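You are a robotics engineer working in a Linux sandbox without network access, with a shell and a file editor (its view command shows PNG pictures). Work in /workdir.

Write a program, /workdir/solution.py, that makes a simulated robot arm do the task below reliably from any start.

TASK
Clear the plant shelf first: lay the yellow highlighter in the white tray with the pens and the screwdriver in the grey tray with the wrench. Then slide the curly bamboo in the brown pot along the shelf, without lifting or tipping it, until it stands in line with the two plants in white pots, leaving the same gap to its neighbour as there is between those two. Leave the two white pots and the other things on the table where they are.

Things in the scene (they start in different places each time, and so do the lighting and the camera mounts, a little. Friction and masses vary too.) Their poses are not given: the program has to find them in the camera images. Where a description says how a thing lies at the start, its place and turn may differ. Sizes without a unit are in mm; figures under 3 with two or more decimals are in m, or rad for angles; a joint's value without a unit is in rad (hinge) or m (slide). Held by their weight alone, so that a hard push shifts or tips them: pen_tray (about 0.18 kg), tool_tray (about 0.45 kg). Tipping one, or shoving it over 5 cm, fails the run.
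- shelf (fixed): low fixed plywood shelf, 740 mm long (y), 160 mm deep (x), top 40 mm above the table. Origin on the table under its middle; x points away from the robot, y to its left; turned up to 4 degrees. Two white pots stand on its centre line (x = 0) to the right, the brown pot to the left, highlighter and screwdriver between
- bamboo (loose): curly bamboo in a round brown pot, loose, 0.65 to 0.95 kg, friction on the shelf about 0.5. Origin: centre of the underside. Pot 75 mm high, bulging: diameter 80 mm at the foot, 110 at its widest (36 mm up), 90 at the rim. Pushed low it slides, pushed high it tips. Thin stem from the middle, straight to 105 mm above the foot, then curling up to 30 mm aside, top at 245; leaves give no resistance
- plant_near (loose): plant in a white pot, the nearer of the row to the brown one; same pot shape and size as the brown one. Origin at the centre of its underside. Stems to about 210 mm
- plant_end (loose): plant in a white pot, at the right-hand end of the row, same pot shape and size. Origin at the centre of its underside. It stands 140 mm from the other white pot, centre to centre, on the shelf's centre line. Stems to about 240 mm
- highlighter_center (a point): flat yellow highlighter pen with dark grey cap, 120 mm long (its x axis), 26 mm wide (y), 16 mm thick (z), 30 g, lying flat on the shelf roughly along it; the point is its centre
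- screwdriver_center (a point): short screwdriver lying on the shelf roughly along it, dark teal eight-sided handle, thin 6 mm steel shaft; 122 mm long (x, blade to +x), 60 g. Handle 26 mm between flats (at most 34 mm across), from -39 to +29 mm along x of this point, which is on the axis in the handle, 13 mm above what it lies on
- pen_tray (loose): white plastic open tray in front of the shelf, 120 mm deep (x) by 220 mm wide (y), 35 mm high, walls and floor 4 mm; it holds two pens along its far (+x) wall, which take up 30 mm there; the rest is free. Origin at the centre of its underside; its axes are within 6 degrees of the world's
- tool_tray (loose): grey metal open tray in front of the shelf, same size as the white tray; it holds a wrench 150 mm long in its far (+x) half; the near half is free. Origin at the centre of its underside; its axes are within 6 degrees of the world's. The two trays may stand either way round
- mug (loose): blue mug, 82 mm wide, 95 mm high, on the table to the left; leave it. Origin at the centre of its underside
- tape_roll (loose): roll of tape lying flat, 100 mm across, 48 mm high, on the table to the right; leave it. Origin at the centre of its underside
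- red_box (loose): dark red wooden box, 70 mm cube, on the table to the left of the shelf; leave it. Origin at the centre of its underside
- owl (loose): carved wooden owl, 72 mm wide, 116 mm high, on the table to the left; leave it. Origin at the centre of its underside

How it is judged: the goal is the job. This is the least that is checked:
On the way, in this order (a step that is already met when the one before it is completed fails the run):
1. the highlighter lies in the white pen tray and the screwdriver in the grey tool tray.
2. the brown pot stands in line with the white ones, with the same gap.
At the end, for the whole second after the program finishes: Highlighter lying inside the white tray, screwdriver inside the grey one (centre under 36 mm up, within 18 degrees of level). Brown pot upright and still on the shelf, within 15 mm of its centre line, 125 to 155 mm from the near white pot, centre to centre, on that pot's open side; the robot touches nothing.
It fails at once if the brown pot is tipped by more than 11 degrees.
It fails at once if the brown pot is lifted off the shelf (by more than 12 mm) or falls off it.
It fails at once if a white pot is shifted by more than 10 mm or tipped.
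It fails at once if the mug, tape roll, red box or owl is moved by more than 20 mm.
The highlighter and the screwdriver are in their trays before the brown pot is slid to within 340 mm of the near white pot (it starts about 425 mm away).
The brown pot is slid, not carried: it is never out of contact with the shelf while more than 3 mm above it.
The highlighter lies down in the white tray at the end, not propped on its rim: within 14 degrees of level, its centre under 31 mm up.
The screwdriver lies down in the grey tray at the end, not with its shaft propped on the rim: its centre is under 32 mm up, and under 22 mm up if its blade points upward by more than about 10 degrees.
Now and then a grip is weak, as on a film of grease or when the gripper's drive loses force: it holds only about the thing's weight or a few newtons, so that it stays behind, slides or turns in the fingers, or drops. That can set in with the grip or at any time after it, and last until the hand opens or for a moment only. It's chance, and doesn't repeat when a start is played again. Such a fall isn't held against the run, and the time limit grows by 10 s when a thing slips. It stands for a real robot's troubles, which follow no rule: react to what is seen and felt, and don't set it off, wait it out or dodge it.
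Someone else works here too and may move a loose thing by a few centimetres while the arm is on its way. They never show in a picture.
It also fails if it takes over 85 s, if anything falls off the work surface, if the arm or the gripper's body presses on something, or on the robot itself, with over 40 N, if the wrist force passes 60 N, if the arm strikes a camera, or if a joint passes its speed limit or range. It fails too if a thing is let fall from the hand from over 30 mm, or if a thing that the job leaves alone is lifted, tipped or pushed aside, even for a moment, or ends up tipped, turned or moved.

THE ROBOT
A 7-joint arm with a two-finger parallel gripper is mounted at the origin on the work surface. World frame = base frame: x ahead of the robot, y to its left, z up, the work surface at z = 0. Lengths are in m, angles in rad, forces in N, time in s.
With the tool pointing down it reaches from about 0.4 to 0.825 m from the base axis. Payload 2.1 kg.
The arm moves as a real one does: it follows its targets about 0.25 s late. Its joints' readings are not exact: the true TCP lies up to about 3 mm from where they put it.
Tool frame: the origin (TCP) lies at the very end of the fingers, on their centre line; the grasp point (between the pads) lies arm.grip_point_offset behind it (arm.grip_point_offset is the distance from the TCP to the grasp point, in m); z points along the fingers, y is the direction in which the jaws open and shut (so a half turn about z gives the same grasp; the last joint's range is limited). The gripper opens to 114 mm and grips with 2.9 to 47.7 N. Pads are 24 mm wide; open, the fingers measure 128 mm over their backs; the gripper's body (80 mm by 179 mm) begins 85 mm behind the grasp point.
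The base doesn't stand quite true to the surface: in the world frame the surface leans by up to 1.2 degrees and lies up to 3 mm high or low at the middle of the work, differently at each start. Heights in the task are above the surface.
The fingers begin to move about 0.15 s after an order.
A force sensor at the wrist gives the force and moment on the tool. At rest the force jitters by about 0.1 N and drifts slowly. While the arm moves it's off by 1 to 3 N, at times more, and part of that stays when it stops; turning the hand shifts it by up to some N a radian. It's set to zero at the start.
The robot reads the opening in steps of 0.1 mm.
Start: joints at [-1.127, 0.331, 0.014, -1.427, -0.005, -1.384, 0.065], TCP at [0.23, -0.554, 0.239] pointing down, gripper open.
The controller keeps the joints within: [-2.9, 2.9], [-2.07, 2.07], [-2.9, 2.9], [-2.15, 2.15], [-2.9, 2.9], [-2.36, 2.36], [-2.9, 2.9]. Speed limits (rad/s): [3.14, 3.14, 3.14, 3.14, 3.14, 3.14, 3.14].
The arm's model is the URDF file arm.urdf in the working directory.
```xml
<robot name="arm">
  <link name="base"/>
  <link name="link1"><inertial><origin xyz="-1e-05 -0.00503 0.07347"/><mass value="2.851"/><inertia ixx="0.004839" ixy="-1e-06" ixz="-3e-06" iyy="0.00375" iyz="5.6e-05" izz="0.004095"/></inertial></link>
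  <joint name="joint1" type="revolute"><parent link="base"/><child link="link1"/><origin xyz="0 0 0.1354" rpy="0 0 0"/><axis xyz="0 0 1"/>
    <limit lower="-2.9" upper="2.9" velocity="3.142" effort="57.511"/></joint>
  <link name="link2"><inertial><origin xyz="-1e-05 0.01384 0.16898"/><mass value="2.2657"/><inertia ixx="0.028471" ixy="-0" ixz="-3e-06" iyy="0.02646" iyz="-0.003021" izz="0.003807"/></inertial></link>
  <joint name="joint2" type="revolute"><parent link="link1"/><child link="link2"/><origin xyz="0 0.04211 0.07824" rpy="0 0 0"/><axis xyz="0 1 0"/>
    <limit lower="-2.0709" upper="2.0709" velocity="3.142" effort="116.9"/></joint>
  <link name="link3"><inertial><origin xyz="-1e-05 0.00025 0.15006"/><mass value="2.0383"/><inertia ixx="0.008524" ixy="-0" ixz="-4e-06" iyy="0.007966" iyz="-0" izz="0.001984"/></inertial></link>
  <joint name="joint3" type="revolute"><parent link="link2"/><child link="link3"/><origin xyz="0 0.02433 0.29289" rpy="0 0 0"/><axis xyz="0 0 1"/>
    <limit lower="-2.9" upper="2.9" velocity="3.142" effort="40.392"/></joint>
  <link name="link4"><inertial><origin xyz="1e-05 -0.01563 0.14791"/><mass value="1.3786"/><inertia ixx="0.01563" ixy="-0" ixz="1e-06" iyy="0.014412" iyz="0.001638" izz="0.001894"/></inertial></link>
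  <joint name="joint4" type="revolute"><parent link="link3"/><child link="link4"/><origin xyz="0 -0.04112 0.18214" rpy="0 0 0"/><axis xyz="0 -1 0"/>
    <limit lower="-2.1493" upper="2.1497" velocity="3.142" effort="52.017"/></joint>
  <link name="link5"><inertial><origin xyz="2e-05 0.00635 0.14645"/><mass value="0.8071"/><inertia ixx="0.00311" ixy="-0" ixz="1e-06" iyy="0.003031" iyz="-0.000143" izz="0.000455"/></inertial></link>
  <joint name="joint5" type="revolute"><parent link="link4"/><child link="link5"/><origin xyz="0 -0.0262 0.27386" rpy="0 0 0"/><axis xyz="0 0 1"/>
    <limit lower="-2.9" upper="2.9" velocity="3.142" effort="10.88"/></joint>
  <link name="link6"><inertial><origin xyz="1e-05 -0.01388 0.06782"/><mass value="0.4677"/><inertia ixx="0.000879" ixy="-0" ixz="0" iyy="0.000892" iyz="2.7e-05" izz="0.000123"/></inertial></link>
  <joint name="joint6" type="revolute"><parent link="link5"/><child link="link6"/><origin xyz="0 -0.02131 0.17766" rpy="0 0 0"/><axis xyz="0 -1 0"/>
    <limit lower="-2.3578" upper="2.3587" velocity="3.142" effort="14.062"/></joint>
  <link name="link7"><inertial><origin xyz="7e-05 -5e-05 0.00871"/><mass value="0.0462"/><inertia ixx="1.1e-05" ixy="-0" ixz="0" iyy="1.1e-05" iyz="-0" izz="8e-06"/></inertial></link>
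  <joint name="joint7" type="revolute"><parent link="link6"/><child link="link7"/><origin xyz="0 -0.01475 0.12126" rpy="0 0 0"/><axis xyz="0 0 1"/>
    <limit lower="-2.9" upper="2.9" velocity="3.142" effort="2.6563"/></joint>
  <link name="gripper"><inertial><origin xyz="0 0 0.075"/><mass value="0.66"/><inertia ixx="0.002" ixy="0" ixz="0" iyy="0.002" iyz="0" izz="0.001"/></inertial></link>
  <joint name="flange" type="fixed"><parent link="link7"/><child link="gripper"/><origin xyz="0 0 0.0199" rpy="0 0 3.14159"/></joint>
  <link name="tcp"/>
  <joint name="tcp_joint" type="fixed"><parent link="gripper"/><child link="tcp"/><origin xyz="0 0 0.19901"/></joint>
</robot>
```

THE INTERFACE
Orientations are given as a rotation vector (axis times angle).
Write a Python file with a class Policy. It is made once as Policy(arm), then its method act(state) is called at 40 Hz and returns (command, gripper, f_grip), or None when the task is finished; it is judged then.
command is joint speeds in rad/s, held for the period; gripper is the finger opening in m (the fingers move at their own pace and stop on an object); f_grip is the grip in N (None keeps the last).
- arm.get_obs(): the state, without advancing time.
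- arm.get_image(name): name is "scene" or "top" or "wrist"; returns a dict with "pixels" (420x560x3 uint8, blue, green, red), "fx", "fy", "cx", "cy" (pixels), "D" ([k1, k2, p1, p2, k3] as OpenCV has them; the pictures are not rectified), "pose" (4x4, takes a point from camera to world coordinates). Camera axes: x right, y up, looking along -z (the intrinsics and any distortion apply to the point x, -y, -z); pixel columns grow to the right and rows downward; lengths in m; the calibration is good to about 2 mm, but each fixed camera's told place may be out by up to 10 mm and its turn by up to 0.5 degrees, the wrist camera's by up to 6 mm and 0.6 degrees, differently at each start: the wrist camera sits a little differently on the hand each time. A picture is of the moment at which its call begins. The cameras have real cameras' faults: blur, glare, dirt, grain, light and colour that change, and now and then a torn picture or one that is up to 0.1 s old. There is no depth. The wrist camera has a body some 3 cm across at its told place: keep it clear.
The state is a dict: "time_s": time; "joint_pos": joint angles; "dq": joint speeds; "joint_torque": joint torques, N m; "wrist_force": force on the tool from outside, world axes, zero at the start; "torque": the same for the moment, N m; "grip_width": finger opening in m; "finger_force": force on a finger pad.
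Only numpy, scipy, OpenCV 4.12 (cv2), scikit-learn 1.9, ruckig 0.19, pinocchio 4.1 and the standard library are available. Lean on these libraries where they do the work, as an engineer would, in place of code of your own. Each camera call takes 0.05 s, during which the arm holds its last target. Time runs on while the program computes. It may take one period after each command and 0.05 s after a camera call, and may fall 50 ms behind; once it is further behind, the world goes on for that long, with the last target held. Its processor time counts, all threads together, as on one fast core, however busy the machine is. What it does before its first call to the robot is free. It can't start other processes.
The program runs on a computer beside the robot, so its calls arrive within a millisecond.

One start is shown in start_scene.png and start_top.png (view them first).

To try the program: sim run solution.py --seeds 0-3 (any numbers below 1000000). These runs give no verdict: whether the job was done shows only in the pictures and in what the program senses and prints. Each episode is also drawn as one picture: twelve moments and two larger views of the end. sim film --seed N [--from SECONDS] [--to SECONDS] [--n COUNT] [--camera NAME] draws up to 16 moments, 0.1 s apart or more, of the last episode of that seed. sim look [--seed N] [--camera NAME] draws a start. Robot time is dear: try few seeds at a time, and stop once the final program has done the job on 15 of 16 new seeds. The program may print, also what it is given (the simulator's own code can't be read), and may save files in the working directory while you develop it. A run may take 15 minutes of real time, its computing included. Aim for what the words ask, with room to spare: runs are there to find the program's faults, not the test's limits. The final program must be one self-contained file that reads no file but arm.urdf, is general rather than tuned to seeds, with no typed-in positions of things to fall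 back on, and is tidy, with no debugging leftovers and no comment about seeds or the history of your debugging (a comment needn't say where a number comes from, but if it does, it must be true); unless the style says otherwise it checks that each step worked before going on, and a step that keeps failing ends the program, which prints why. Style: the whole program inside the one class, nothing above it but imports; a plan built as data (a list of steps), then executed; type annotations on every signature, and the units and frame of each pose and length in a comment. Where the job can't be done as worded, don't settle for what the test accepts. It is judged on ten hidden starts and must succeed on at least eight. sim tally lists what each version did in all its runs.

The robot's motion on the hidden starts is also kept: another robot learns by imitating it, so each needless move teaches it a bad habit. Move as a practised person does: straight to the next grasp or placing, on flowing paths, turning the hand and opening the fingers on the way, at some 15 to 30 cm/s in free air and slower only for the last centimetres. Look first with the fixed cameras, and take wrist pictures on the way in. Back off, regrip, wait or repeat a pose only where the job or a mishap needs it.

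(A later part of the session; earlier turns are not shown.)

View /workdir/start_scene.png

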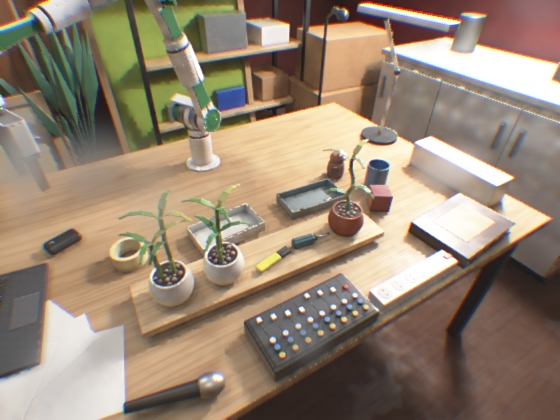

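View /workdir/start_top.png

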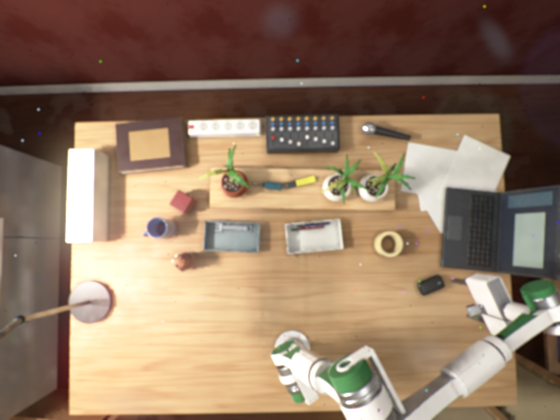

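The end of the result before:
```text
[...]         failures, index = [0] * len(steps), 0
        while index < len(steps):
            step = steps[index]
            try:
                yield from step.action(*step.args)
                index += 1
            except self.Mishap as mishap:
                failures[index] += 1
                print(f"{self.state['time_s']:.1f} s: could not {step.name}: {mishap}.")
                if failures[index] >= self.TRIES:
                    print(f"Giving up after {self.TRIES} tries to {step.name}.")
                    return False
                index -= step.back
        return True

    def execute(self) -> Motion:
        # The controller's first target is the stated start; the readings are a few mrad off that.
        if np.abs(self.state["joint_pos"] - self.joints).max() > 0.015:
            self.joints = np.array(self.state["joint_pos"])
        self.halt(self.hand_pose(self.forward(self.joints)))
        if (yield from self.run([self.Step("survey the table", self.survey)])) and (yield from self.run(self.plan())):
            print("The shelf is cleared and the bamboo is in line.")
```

```bash
cd /workdir && python - <<'E'
from ed import edit
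edit([("max(width, 0.026) + 0.014","max(width, self.ITEM_WIDTH) + 0.014"),
("pitch=gripped[1], sightings=[gripped] * 2)","slide=gripped[0], pitch=gripped[1], sightings=[gripped] * 2)")])
E
md5sum solution.py; sim run solution.py --seeds 100-103 | tee rF1.txt; python ends.py rF1.txt; cat ends.py
```

```text
6ecb127803980e914994dfdfdbddf5e3  solution.py
seed 100: ran (23.6 s, 0.17 s of it while the program computed)
  peaks (forces smoothed over 0.04 s; joint_speed as a share of its limit): {'wrist_N': 12.4, 'joint_speed': 0.3}
  printed:
    The bamboo stands 3.3 mm from its place.
    The shelf is cleared and the bamboo is in line.
seed 101: ran (23.75 s, 0.17 s of it while the program computed)
  peaks (forces smoothed over 0.04 s; joint_speed as a share of its limit): {'wrist_N': 15.84, 'joint_speed': 0.3}
  printed:
    The bamboo stands 1.6 mm from its place.
    The shelf is cleared and the bamboo is in line.
seed 102: ran (26.14 s, 0.17 s of it while the program computed)
  peaks (forces smoothed over 0.04 s; joint_speed as a share of its limit): {'wrist_N': 15.4, 'joint_speed': 0.32}
  printed:
    The bamboo stands 1.2 mm from its place.
    The shelf is cleared and the bamboo is in line.
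seed 103: ran (24.9 s, 0.17 s of it while the program computed)
  peaks (forces smoothed over 0.04 s; joint_speed as a share of its limit): {'wrist_N': 13.79, 'joint_speed': 0.31}
  printed:
    The bamboo stands 2.4 mm from its place.
    The shelf is cleared and the bamboo is in line.
seed 100 drawn, picture: /workdir/pics/film_58_100.png
seed 101 drawn, picture: /workdir/pics/film_58_101.png
seed 102 drawn, picture: /workdir/pics/film_58_102.png
seed 103 drawn, picture: /workdir/pics/film_58_103.png
4 run
import re,sys,cv2,numpy as np
fl=re.findall(r'/workdir/pics/\S+',open(sys.argv[1]).read());o=[]
for f in fl:
    im=cv2.imread(f)[-450:];c=cv2.resize(im[135:285,710:1050],None,fx=1.8,fy=1.8,interpolation=cv2.INTER_CUBIC);cv2.putText(c,f.split('_')[-1][:-4],(5,22),0,.8,(0,255,255),2);o.append(np.hstack([c,cv2.resize(im[:,:600],(360,270))]))
while len(o)%2:o.append(o[0]*0)
cv2.imwrite('pics/e.png',np.vstack([np.hstack(o[i:i+2]) for i in range(0,len(o),2)]))
```

View /workdir/pics/e.png

View /workdir/pics/film_58_102.png

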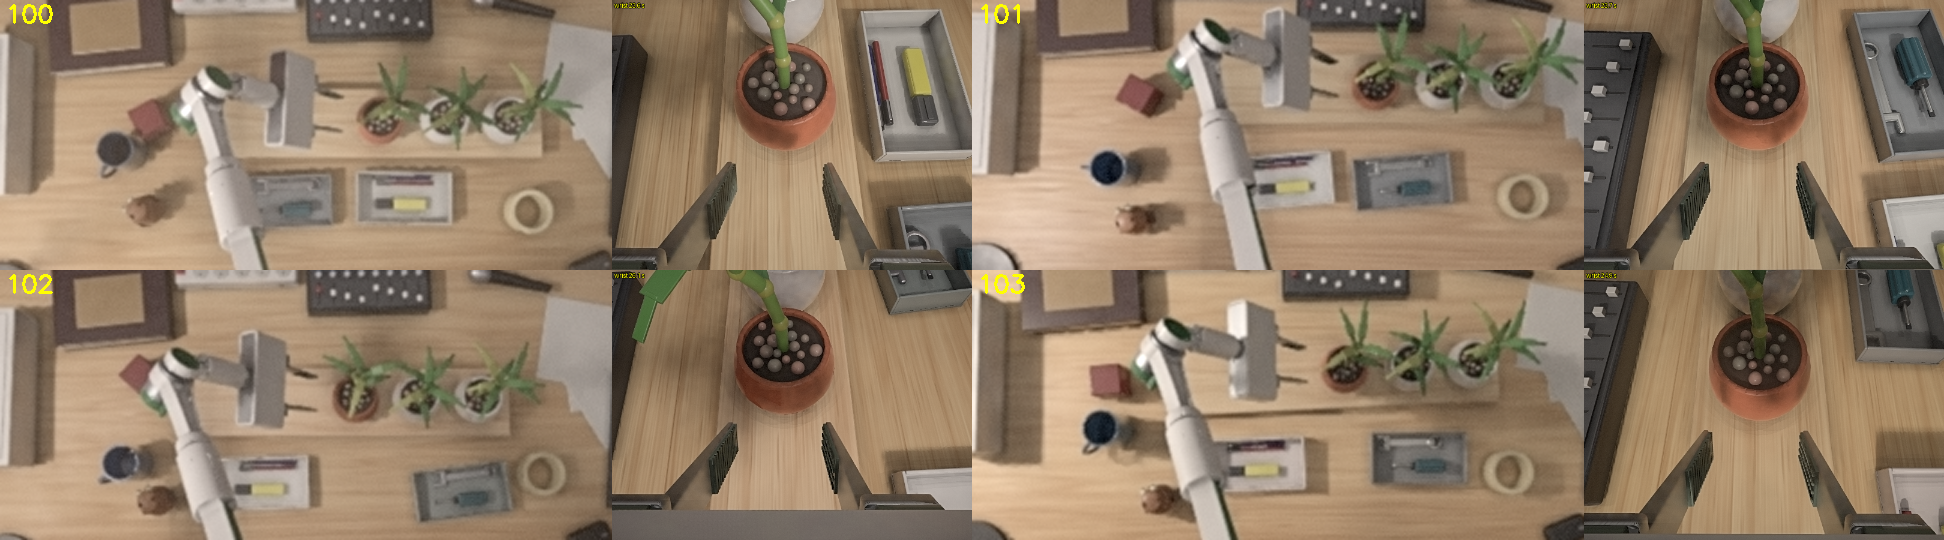

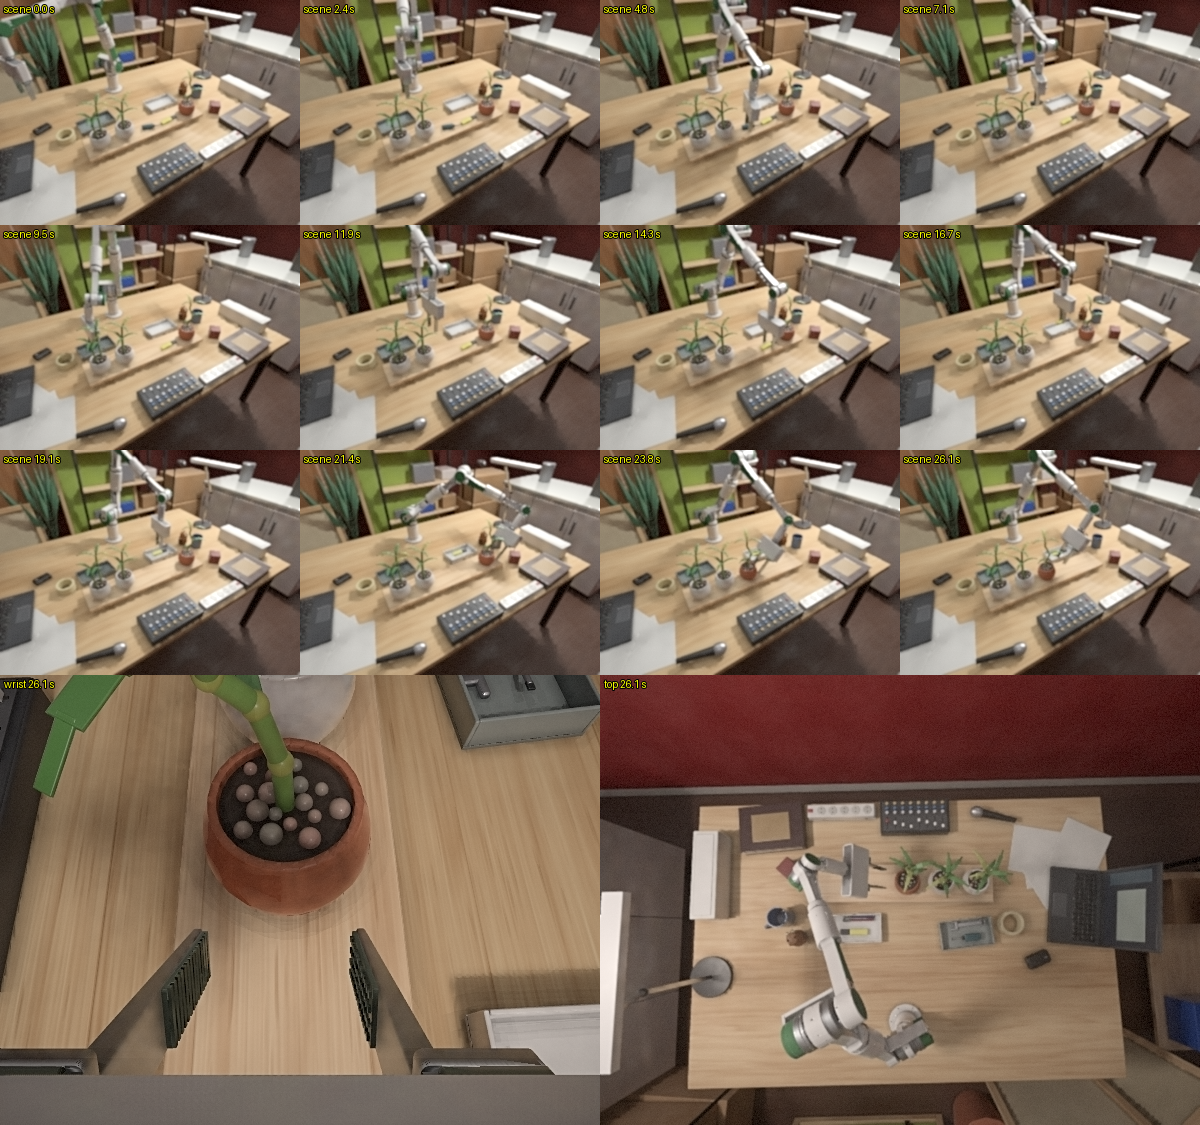

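```bash
cd /workdir && sim run solution.py --seeds 104-109 | tee rF2.txt; python ends.py rF2.txt
```

```text
seed 104: ran (24.31 s, 0.21 s of it while the program computed)
  peaks (forces smoothed over 0.04 s; joint_speed as a share of its limit): {'wrist_N': 17.03, 'joint_speed': 0.34}
  printed:
    The bamboo stands 0.9 mm from its place.
    The shelf is cleared and the bamboo is in line.
seed 105: ran (23.91 s, 0.18 s of it while the program computed)
  peaks (forces smoothed over 0.04 s; joint_speed as a share of its limit): {'wrist_N': 13.05, 'joint_speed': 0.38}
  printed:
    The bamboo stands 2.8 mm from its place.
    The shelf is cleared and the bamboo is in line.
seed 106: ran (24.02 s, 0.12 s of it while the program computed)
  peaks (forces smoothed over 0.04 s; joint_speed as a share of its limit): {'wrist_N': 14.59, 'joint_speed': 0.31}
  printed:
    The bamboo stands 1.6 mm from its place.
    The shelf is cleared and the bamboo is in line.
seed 107: ran (24.86 s, 0.18 s of it while the program computed)
  peaks (forces smoothed over 0.04 s; joint_speed as a share of its limit): {'wrist_N': 17.61, 'joint_speed': 0.28}
  printed:
    The bamboo stands 1.1 mm from its place.
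    The shelf is cleared and the bamboo is in line.
seed 108: ran (25.47 s, 0.19 s of it while the program computed)
  peaks (forces smoothed over 0.04 s; joint_speed as a share of its limit): {'wrist_N': 13.71, 'joint_speed': 0.33}
  printed:
    The bamboo stands 2.2 mm from its place.
    The shelf is cleared and the bamboo is in line.
seed 109: ran (25.27 s, 0.17 s of it while the program computed)
  peaks (forces smoothed over 0.04 s; joint_speed as a share of its limit): {'wrist_N': 15.79, 'joint_speed': 0.34}
  printed:
    The bamboo stands 3.4 mm from its place.
    The shelf is cleared and the bamboo is in line.
seed 104 drawn, picture: /workdir/pics/film_64_104.png
seed 105 drawn, picture: /workdir/pics/film_64_105.png
seed 106 drawn, picture: /workdir/pics/film_64_106.png
seed 107 drawn, picture: /workdir/pics/film_64_107.png
seed 108 drawn, picture: /workdir/pics/film_64_108.png
seed 109 drawn, picture: /workdir/pics/film_64_109.png
6 run
```

View /workdir/pics/e.png

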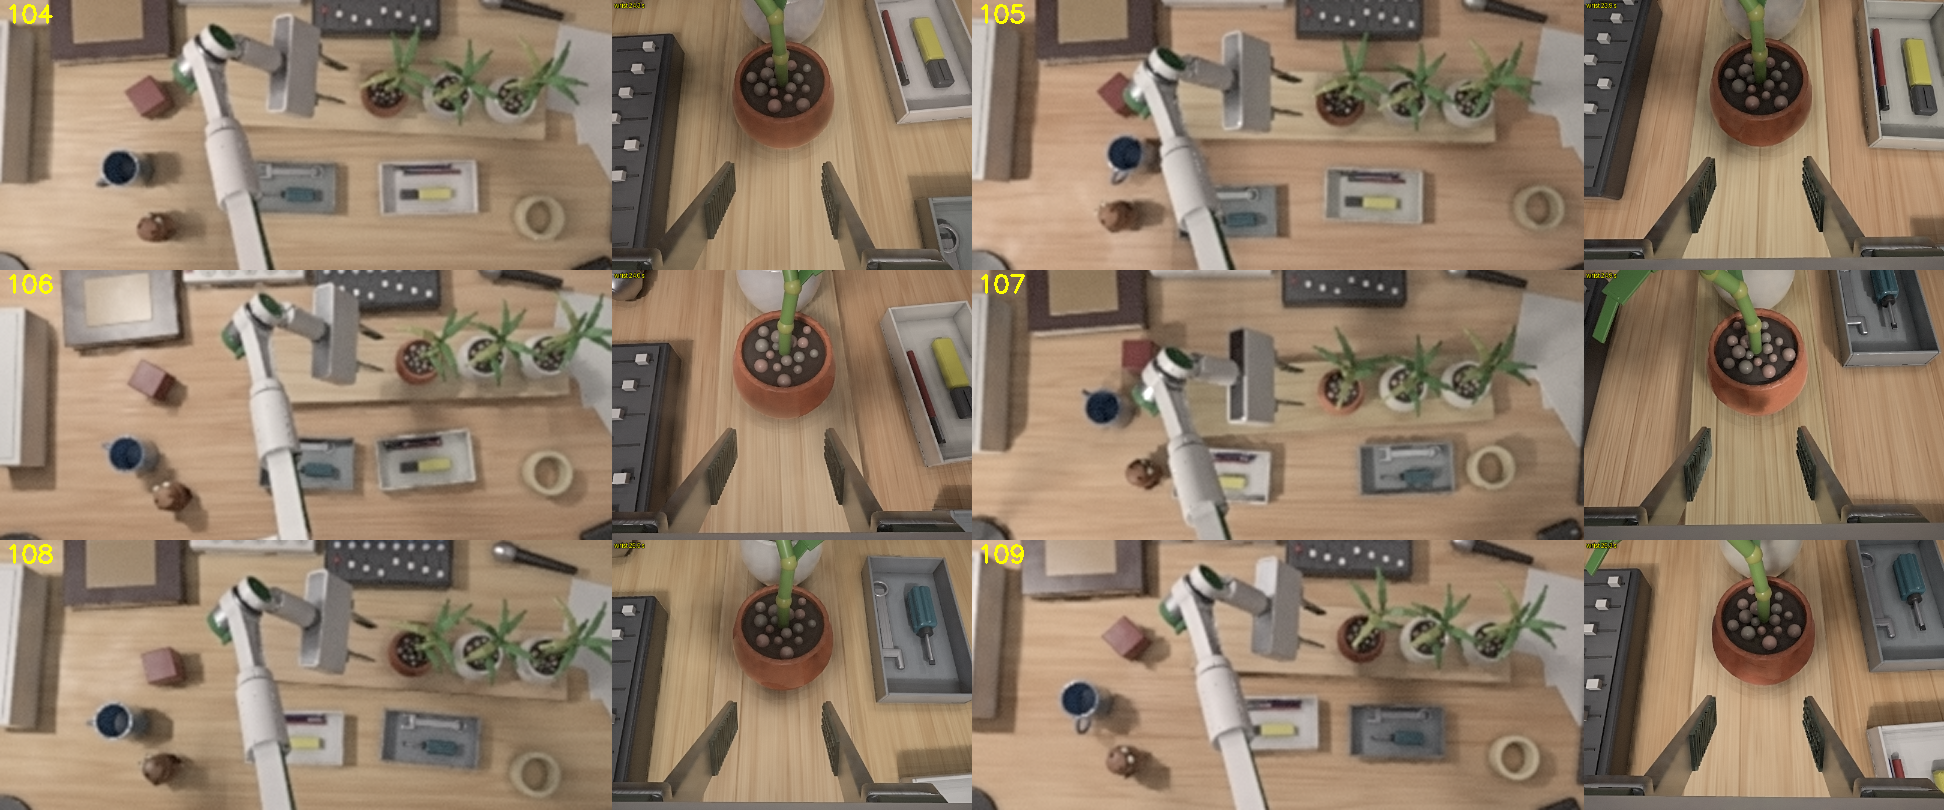

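```bash
cd /workdir && sim run solution.py --seeds 110-115 | tee rF3.txt; python ends.py rF3.txt
```

```text
seed 110: ran (25.04 s, 0.22 s of it while the program computed)
  peaks (forces smoothed over 0.04 s; joint_speed as a share of its limit): {'wrist_N': 12.56, 'joint_speed': 0.27}
  printed:
    The bamboo stands 1.5 mm from its place.
    The shelf is cleared and the bamboo is in line.
seed 111: ran (24.36 s, 0.18 s of it while the program computed)
  peaks (forces smoothed over 0.04 s; joint_speed as a share of its limit): {'wrist_N': 19.26, 'joint_speed': 0.24}
  printed:
    The bamboo stands 2.9 mm from its place.
    The shelf is cleared and the bamboo is in line.
seed 112: ran (25.53 s, 0.18 s of it while the program computed)
  peaks (forces smoothed over 0.04 s; joint_speed as a share of its limit): {'wrist_N': 13.17, 'joint_speed': 0.36}
  printed:
    The bamboo stands 0.5 mm from its place.
    The shelf is cleared and the bamboo is in line.
seed 113: ran (24.15 s, 0.17 s of it while the program computed)
  peaks (forces smoothed over 0.04 s; joint_speed as a share of its limit): {'wrist_N': 15.69, 'joint_speed': 0.29}
  printed:
    The bamboo stands 1.9 mm from its place.
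    The shelf is cleared and the bamboo is in line.
seed 114: ran (27.61 s, 0.11 s of it while the program computed)
  peaks (forces smoothed over 0.04 s; joint_speed as a share of its limit): {'wrist_N': 12.47, 'joint_speed': 0.33}
  printed:
    The bamboo stands 1.5 mm from its place.
    The shelf is cleared and the bamboo is in line.
seed 115: ran (25.23 s, 0.18 s of it while the program computed)
  peaks (forces smoothed over 0.04 s; joint_speed as a share of its limit): {'wrist_N': 13.38, 'joint_speed': 0.32}
  printed:
    The bamboo stands 1.4 mm from its place.
    The shelf is cleared and the bamboo is in line.
seed 110 drawn, picture: /workdir/pics/film_70_110.png
seed 111 drawn, picture: /workdir/pics/film_70_111.png
seed 112 drawn, picture: /workdir/pics/film_70_112.png
seed 113 drawn, picture: /workdir/pics/film_70_113.png
seed 114 drawn, picture: /workdir/pics/film_70_114.png
seed 115 drawn, picture: /workdir/pics/film_70_115.png
6 run
```

View /workdir/pics/e.png

View /workdir/pics/film_70_114.png

```bash
cd /workdir && md5sum solution.py; sim tally | tail -60; grep -nE "open\(|pickle|imwrite|seed|debug" solution.py; awk 'length>120' solution.py | wc -l
```

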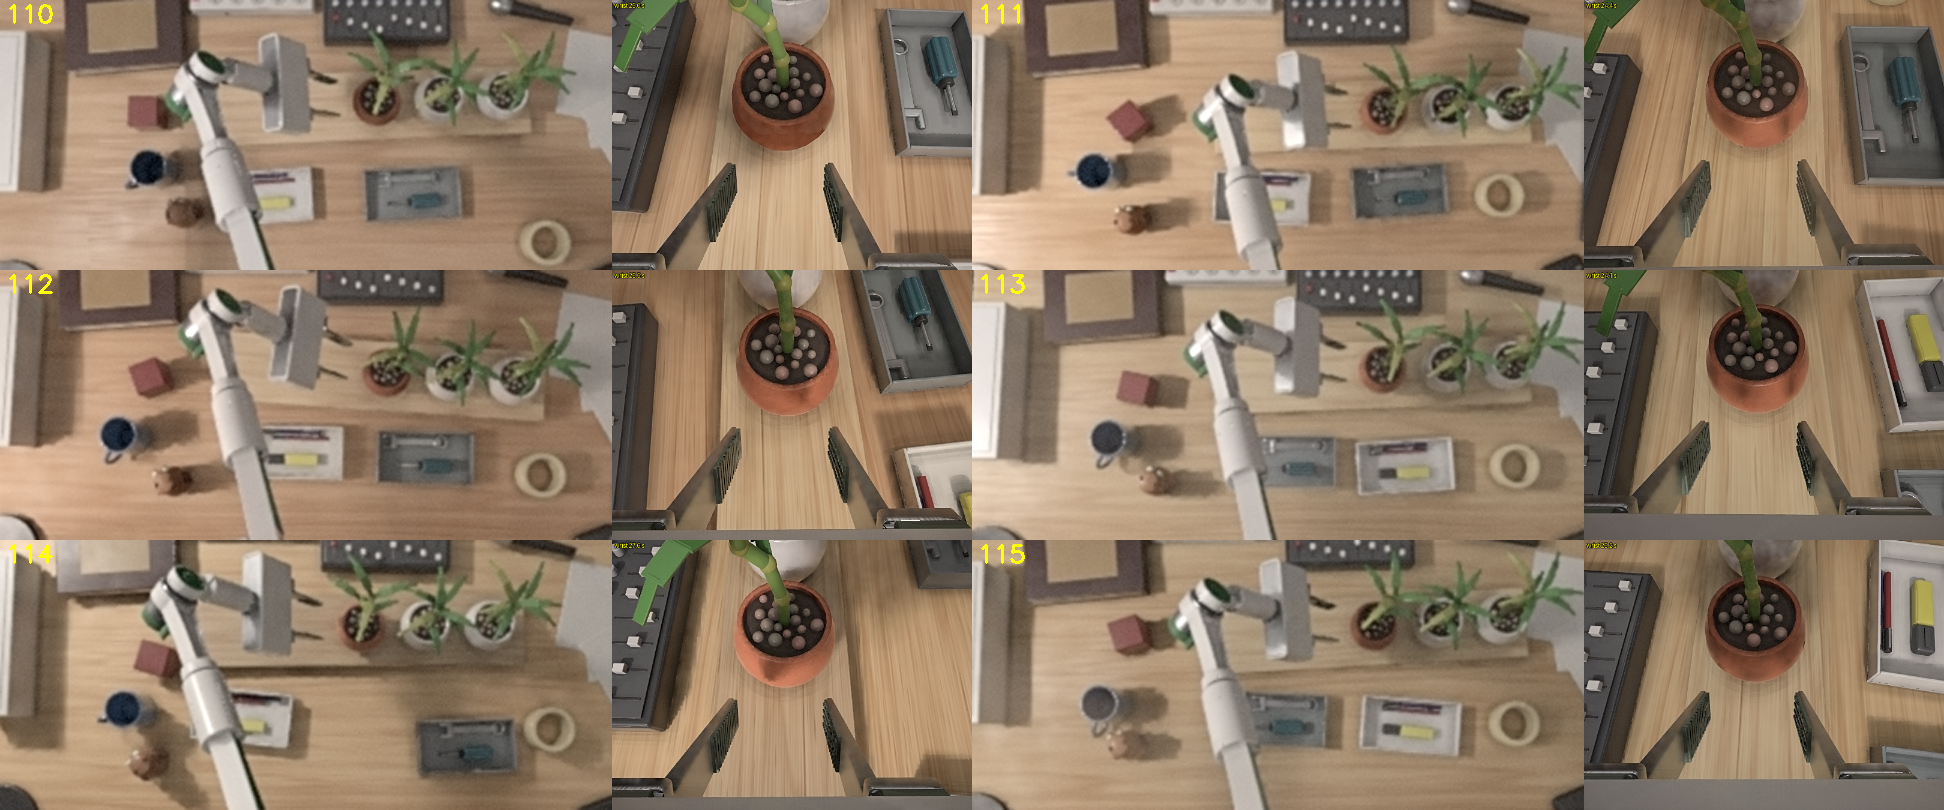

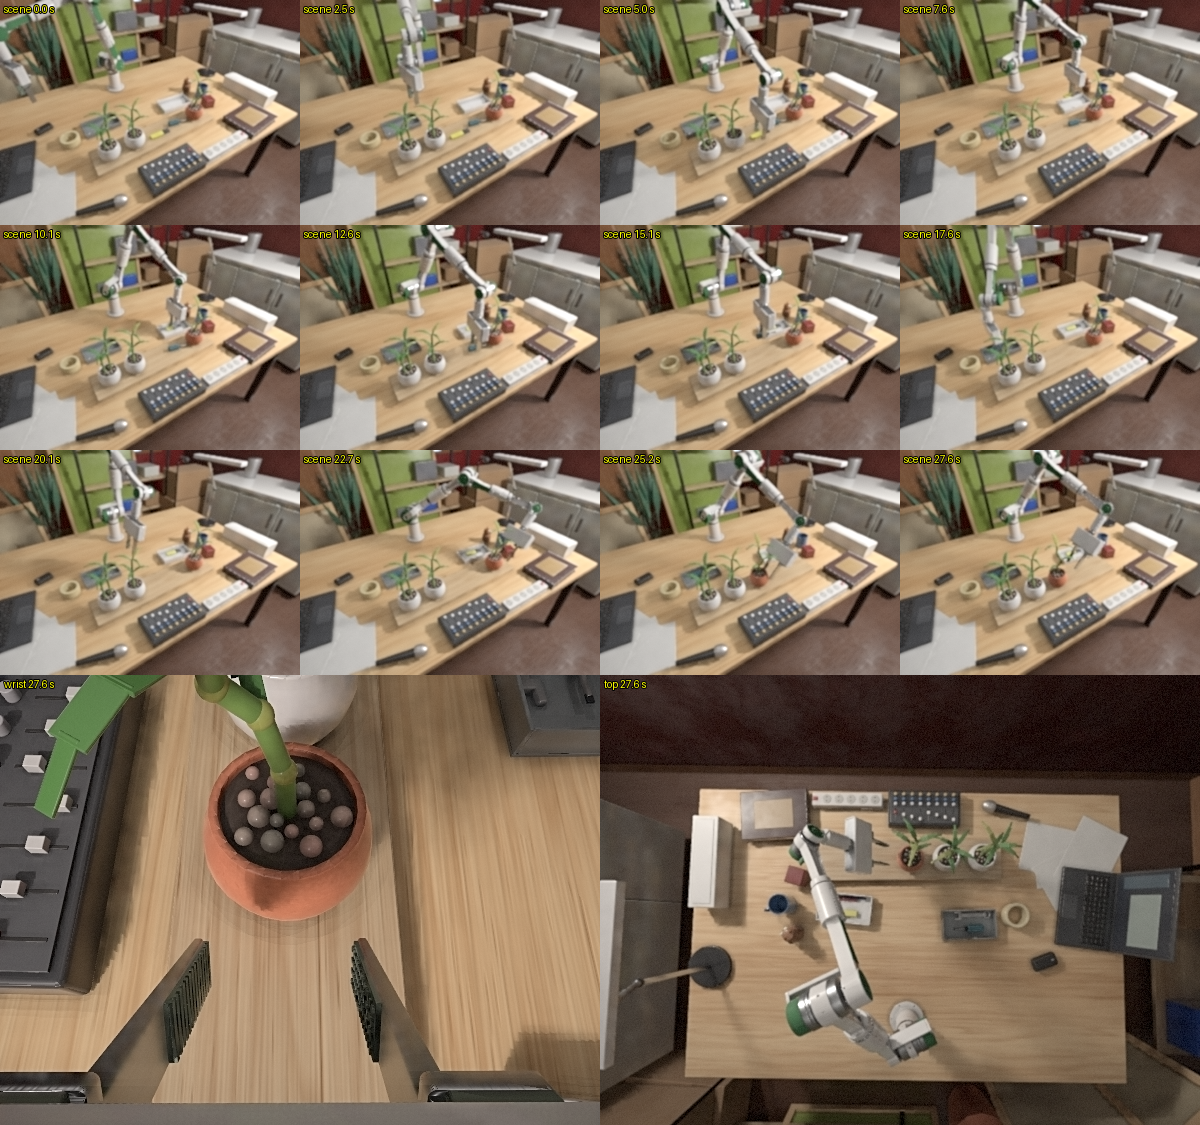

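```text
6ecb127803980e914994dfdfdbddf5e3  solution.py
versions 1-5: 18 runs
version 6, dev.py: 8 runs, on seeds 5-12; peak wrist force 17 N, highest fall 0 mm, largest shift of a thing to be left alone 6 mm
version 7, devslip.py: 4 runs, on seeds 13-16; peak wrist force 36 N, highest fall 64 mm, largest shift of a thing to be left alone 4 mm
version 8, devslip.py: 6 runs, on seeds 13-18; peak wrist force 41 N, highest fall 113 mm, largest shift of a thing to be left alone 248 mm
version 9, devslip.py: 4 runs, on seeds 15-18; peak wrist force 16 N, highest fall 88 mm, largest shift of a thing to be left alone 5 mm
version 10, devswing.py: 2 runs, on seeds 19-20; peak wrist force 14 N, highest fall 0 mm, largest shift of a thing to be left alone 4 mm
version 11, devmoved.py: 3 runs, on seeds 21-23; peak wrist force 45 N, highest fall 0 mm, largest shift of a thing to be left alone 5 mm
version 12, devmoved.py: 2 runs, on seeds 21,23; peak wrist force 19 N, highest fall 2 mm, largest shift of a thing to be left alone 6 mm
version 13, devswing.py: 2 runs, on seeds 19-20; peak wrist force 16 N, highest fall 0 mm, largest shift of a thing to be left alone 5 mm
version 14, devslip.py: 1 runs, on seeds 18; peak wrist force 18 N, highest fall 91 mm, largest shift of a thing to be left alone 2 mm
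version 15, devswing.py: 2 runs, on seeds 19-20; peak wrist force 15 N, highest fall 0 mm, largest shift of a thing to be left alone 4 mm
version 16, devswing.py: 2 runs, on seeds 19,22; peak wrist force 17 N, highest fall 10 mm, largest shift of a thing to be left alone 3 mm
version 17, solution.py as it stands: 16 runs, on seeds 100-115; peak wrist force 19 N, highest fall 0 mm, largest shift of a thing to be left alone 6 mm
0
```

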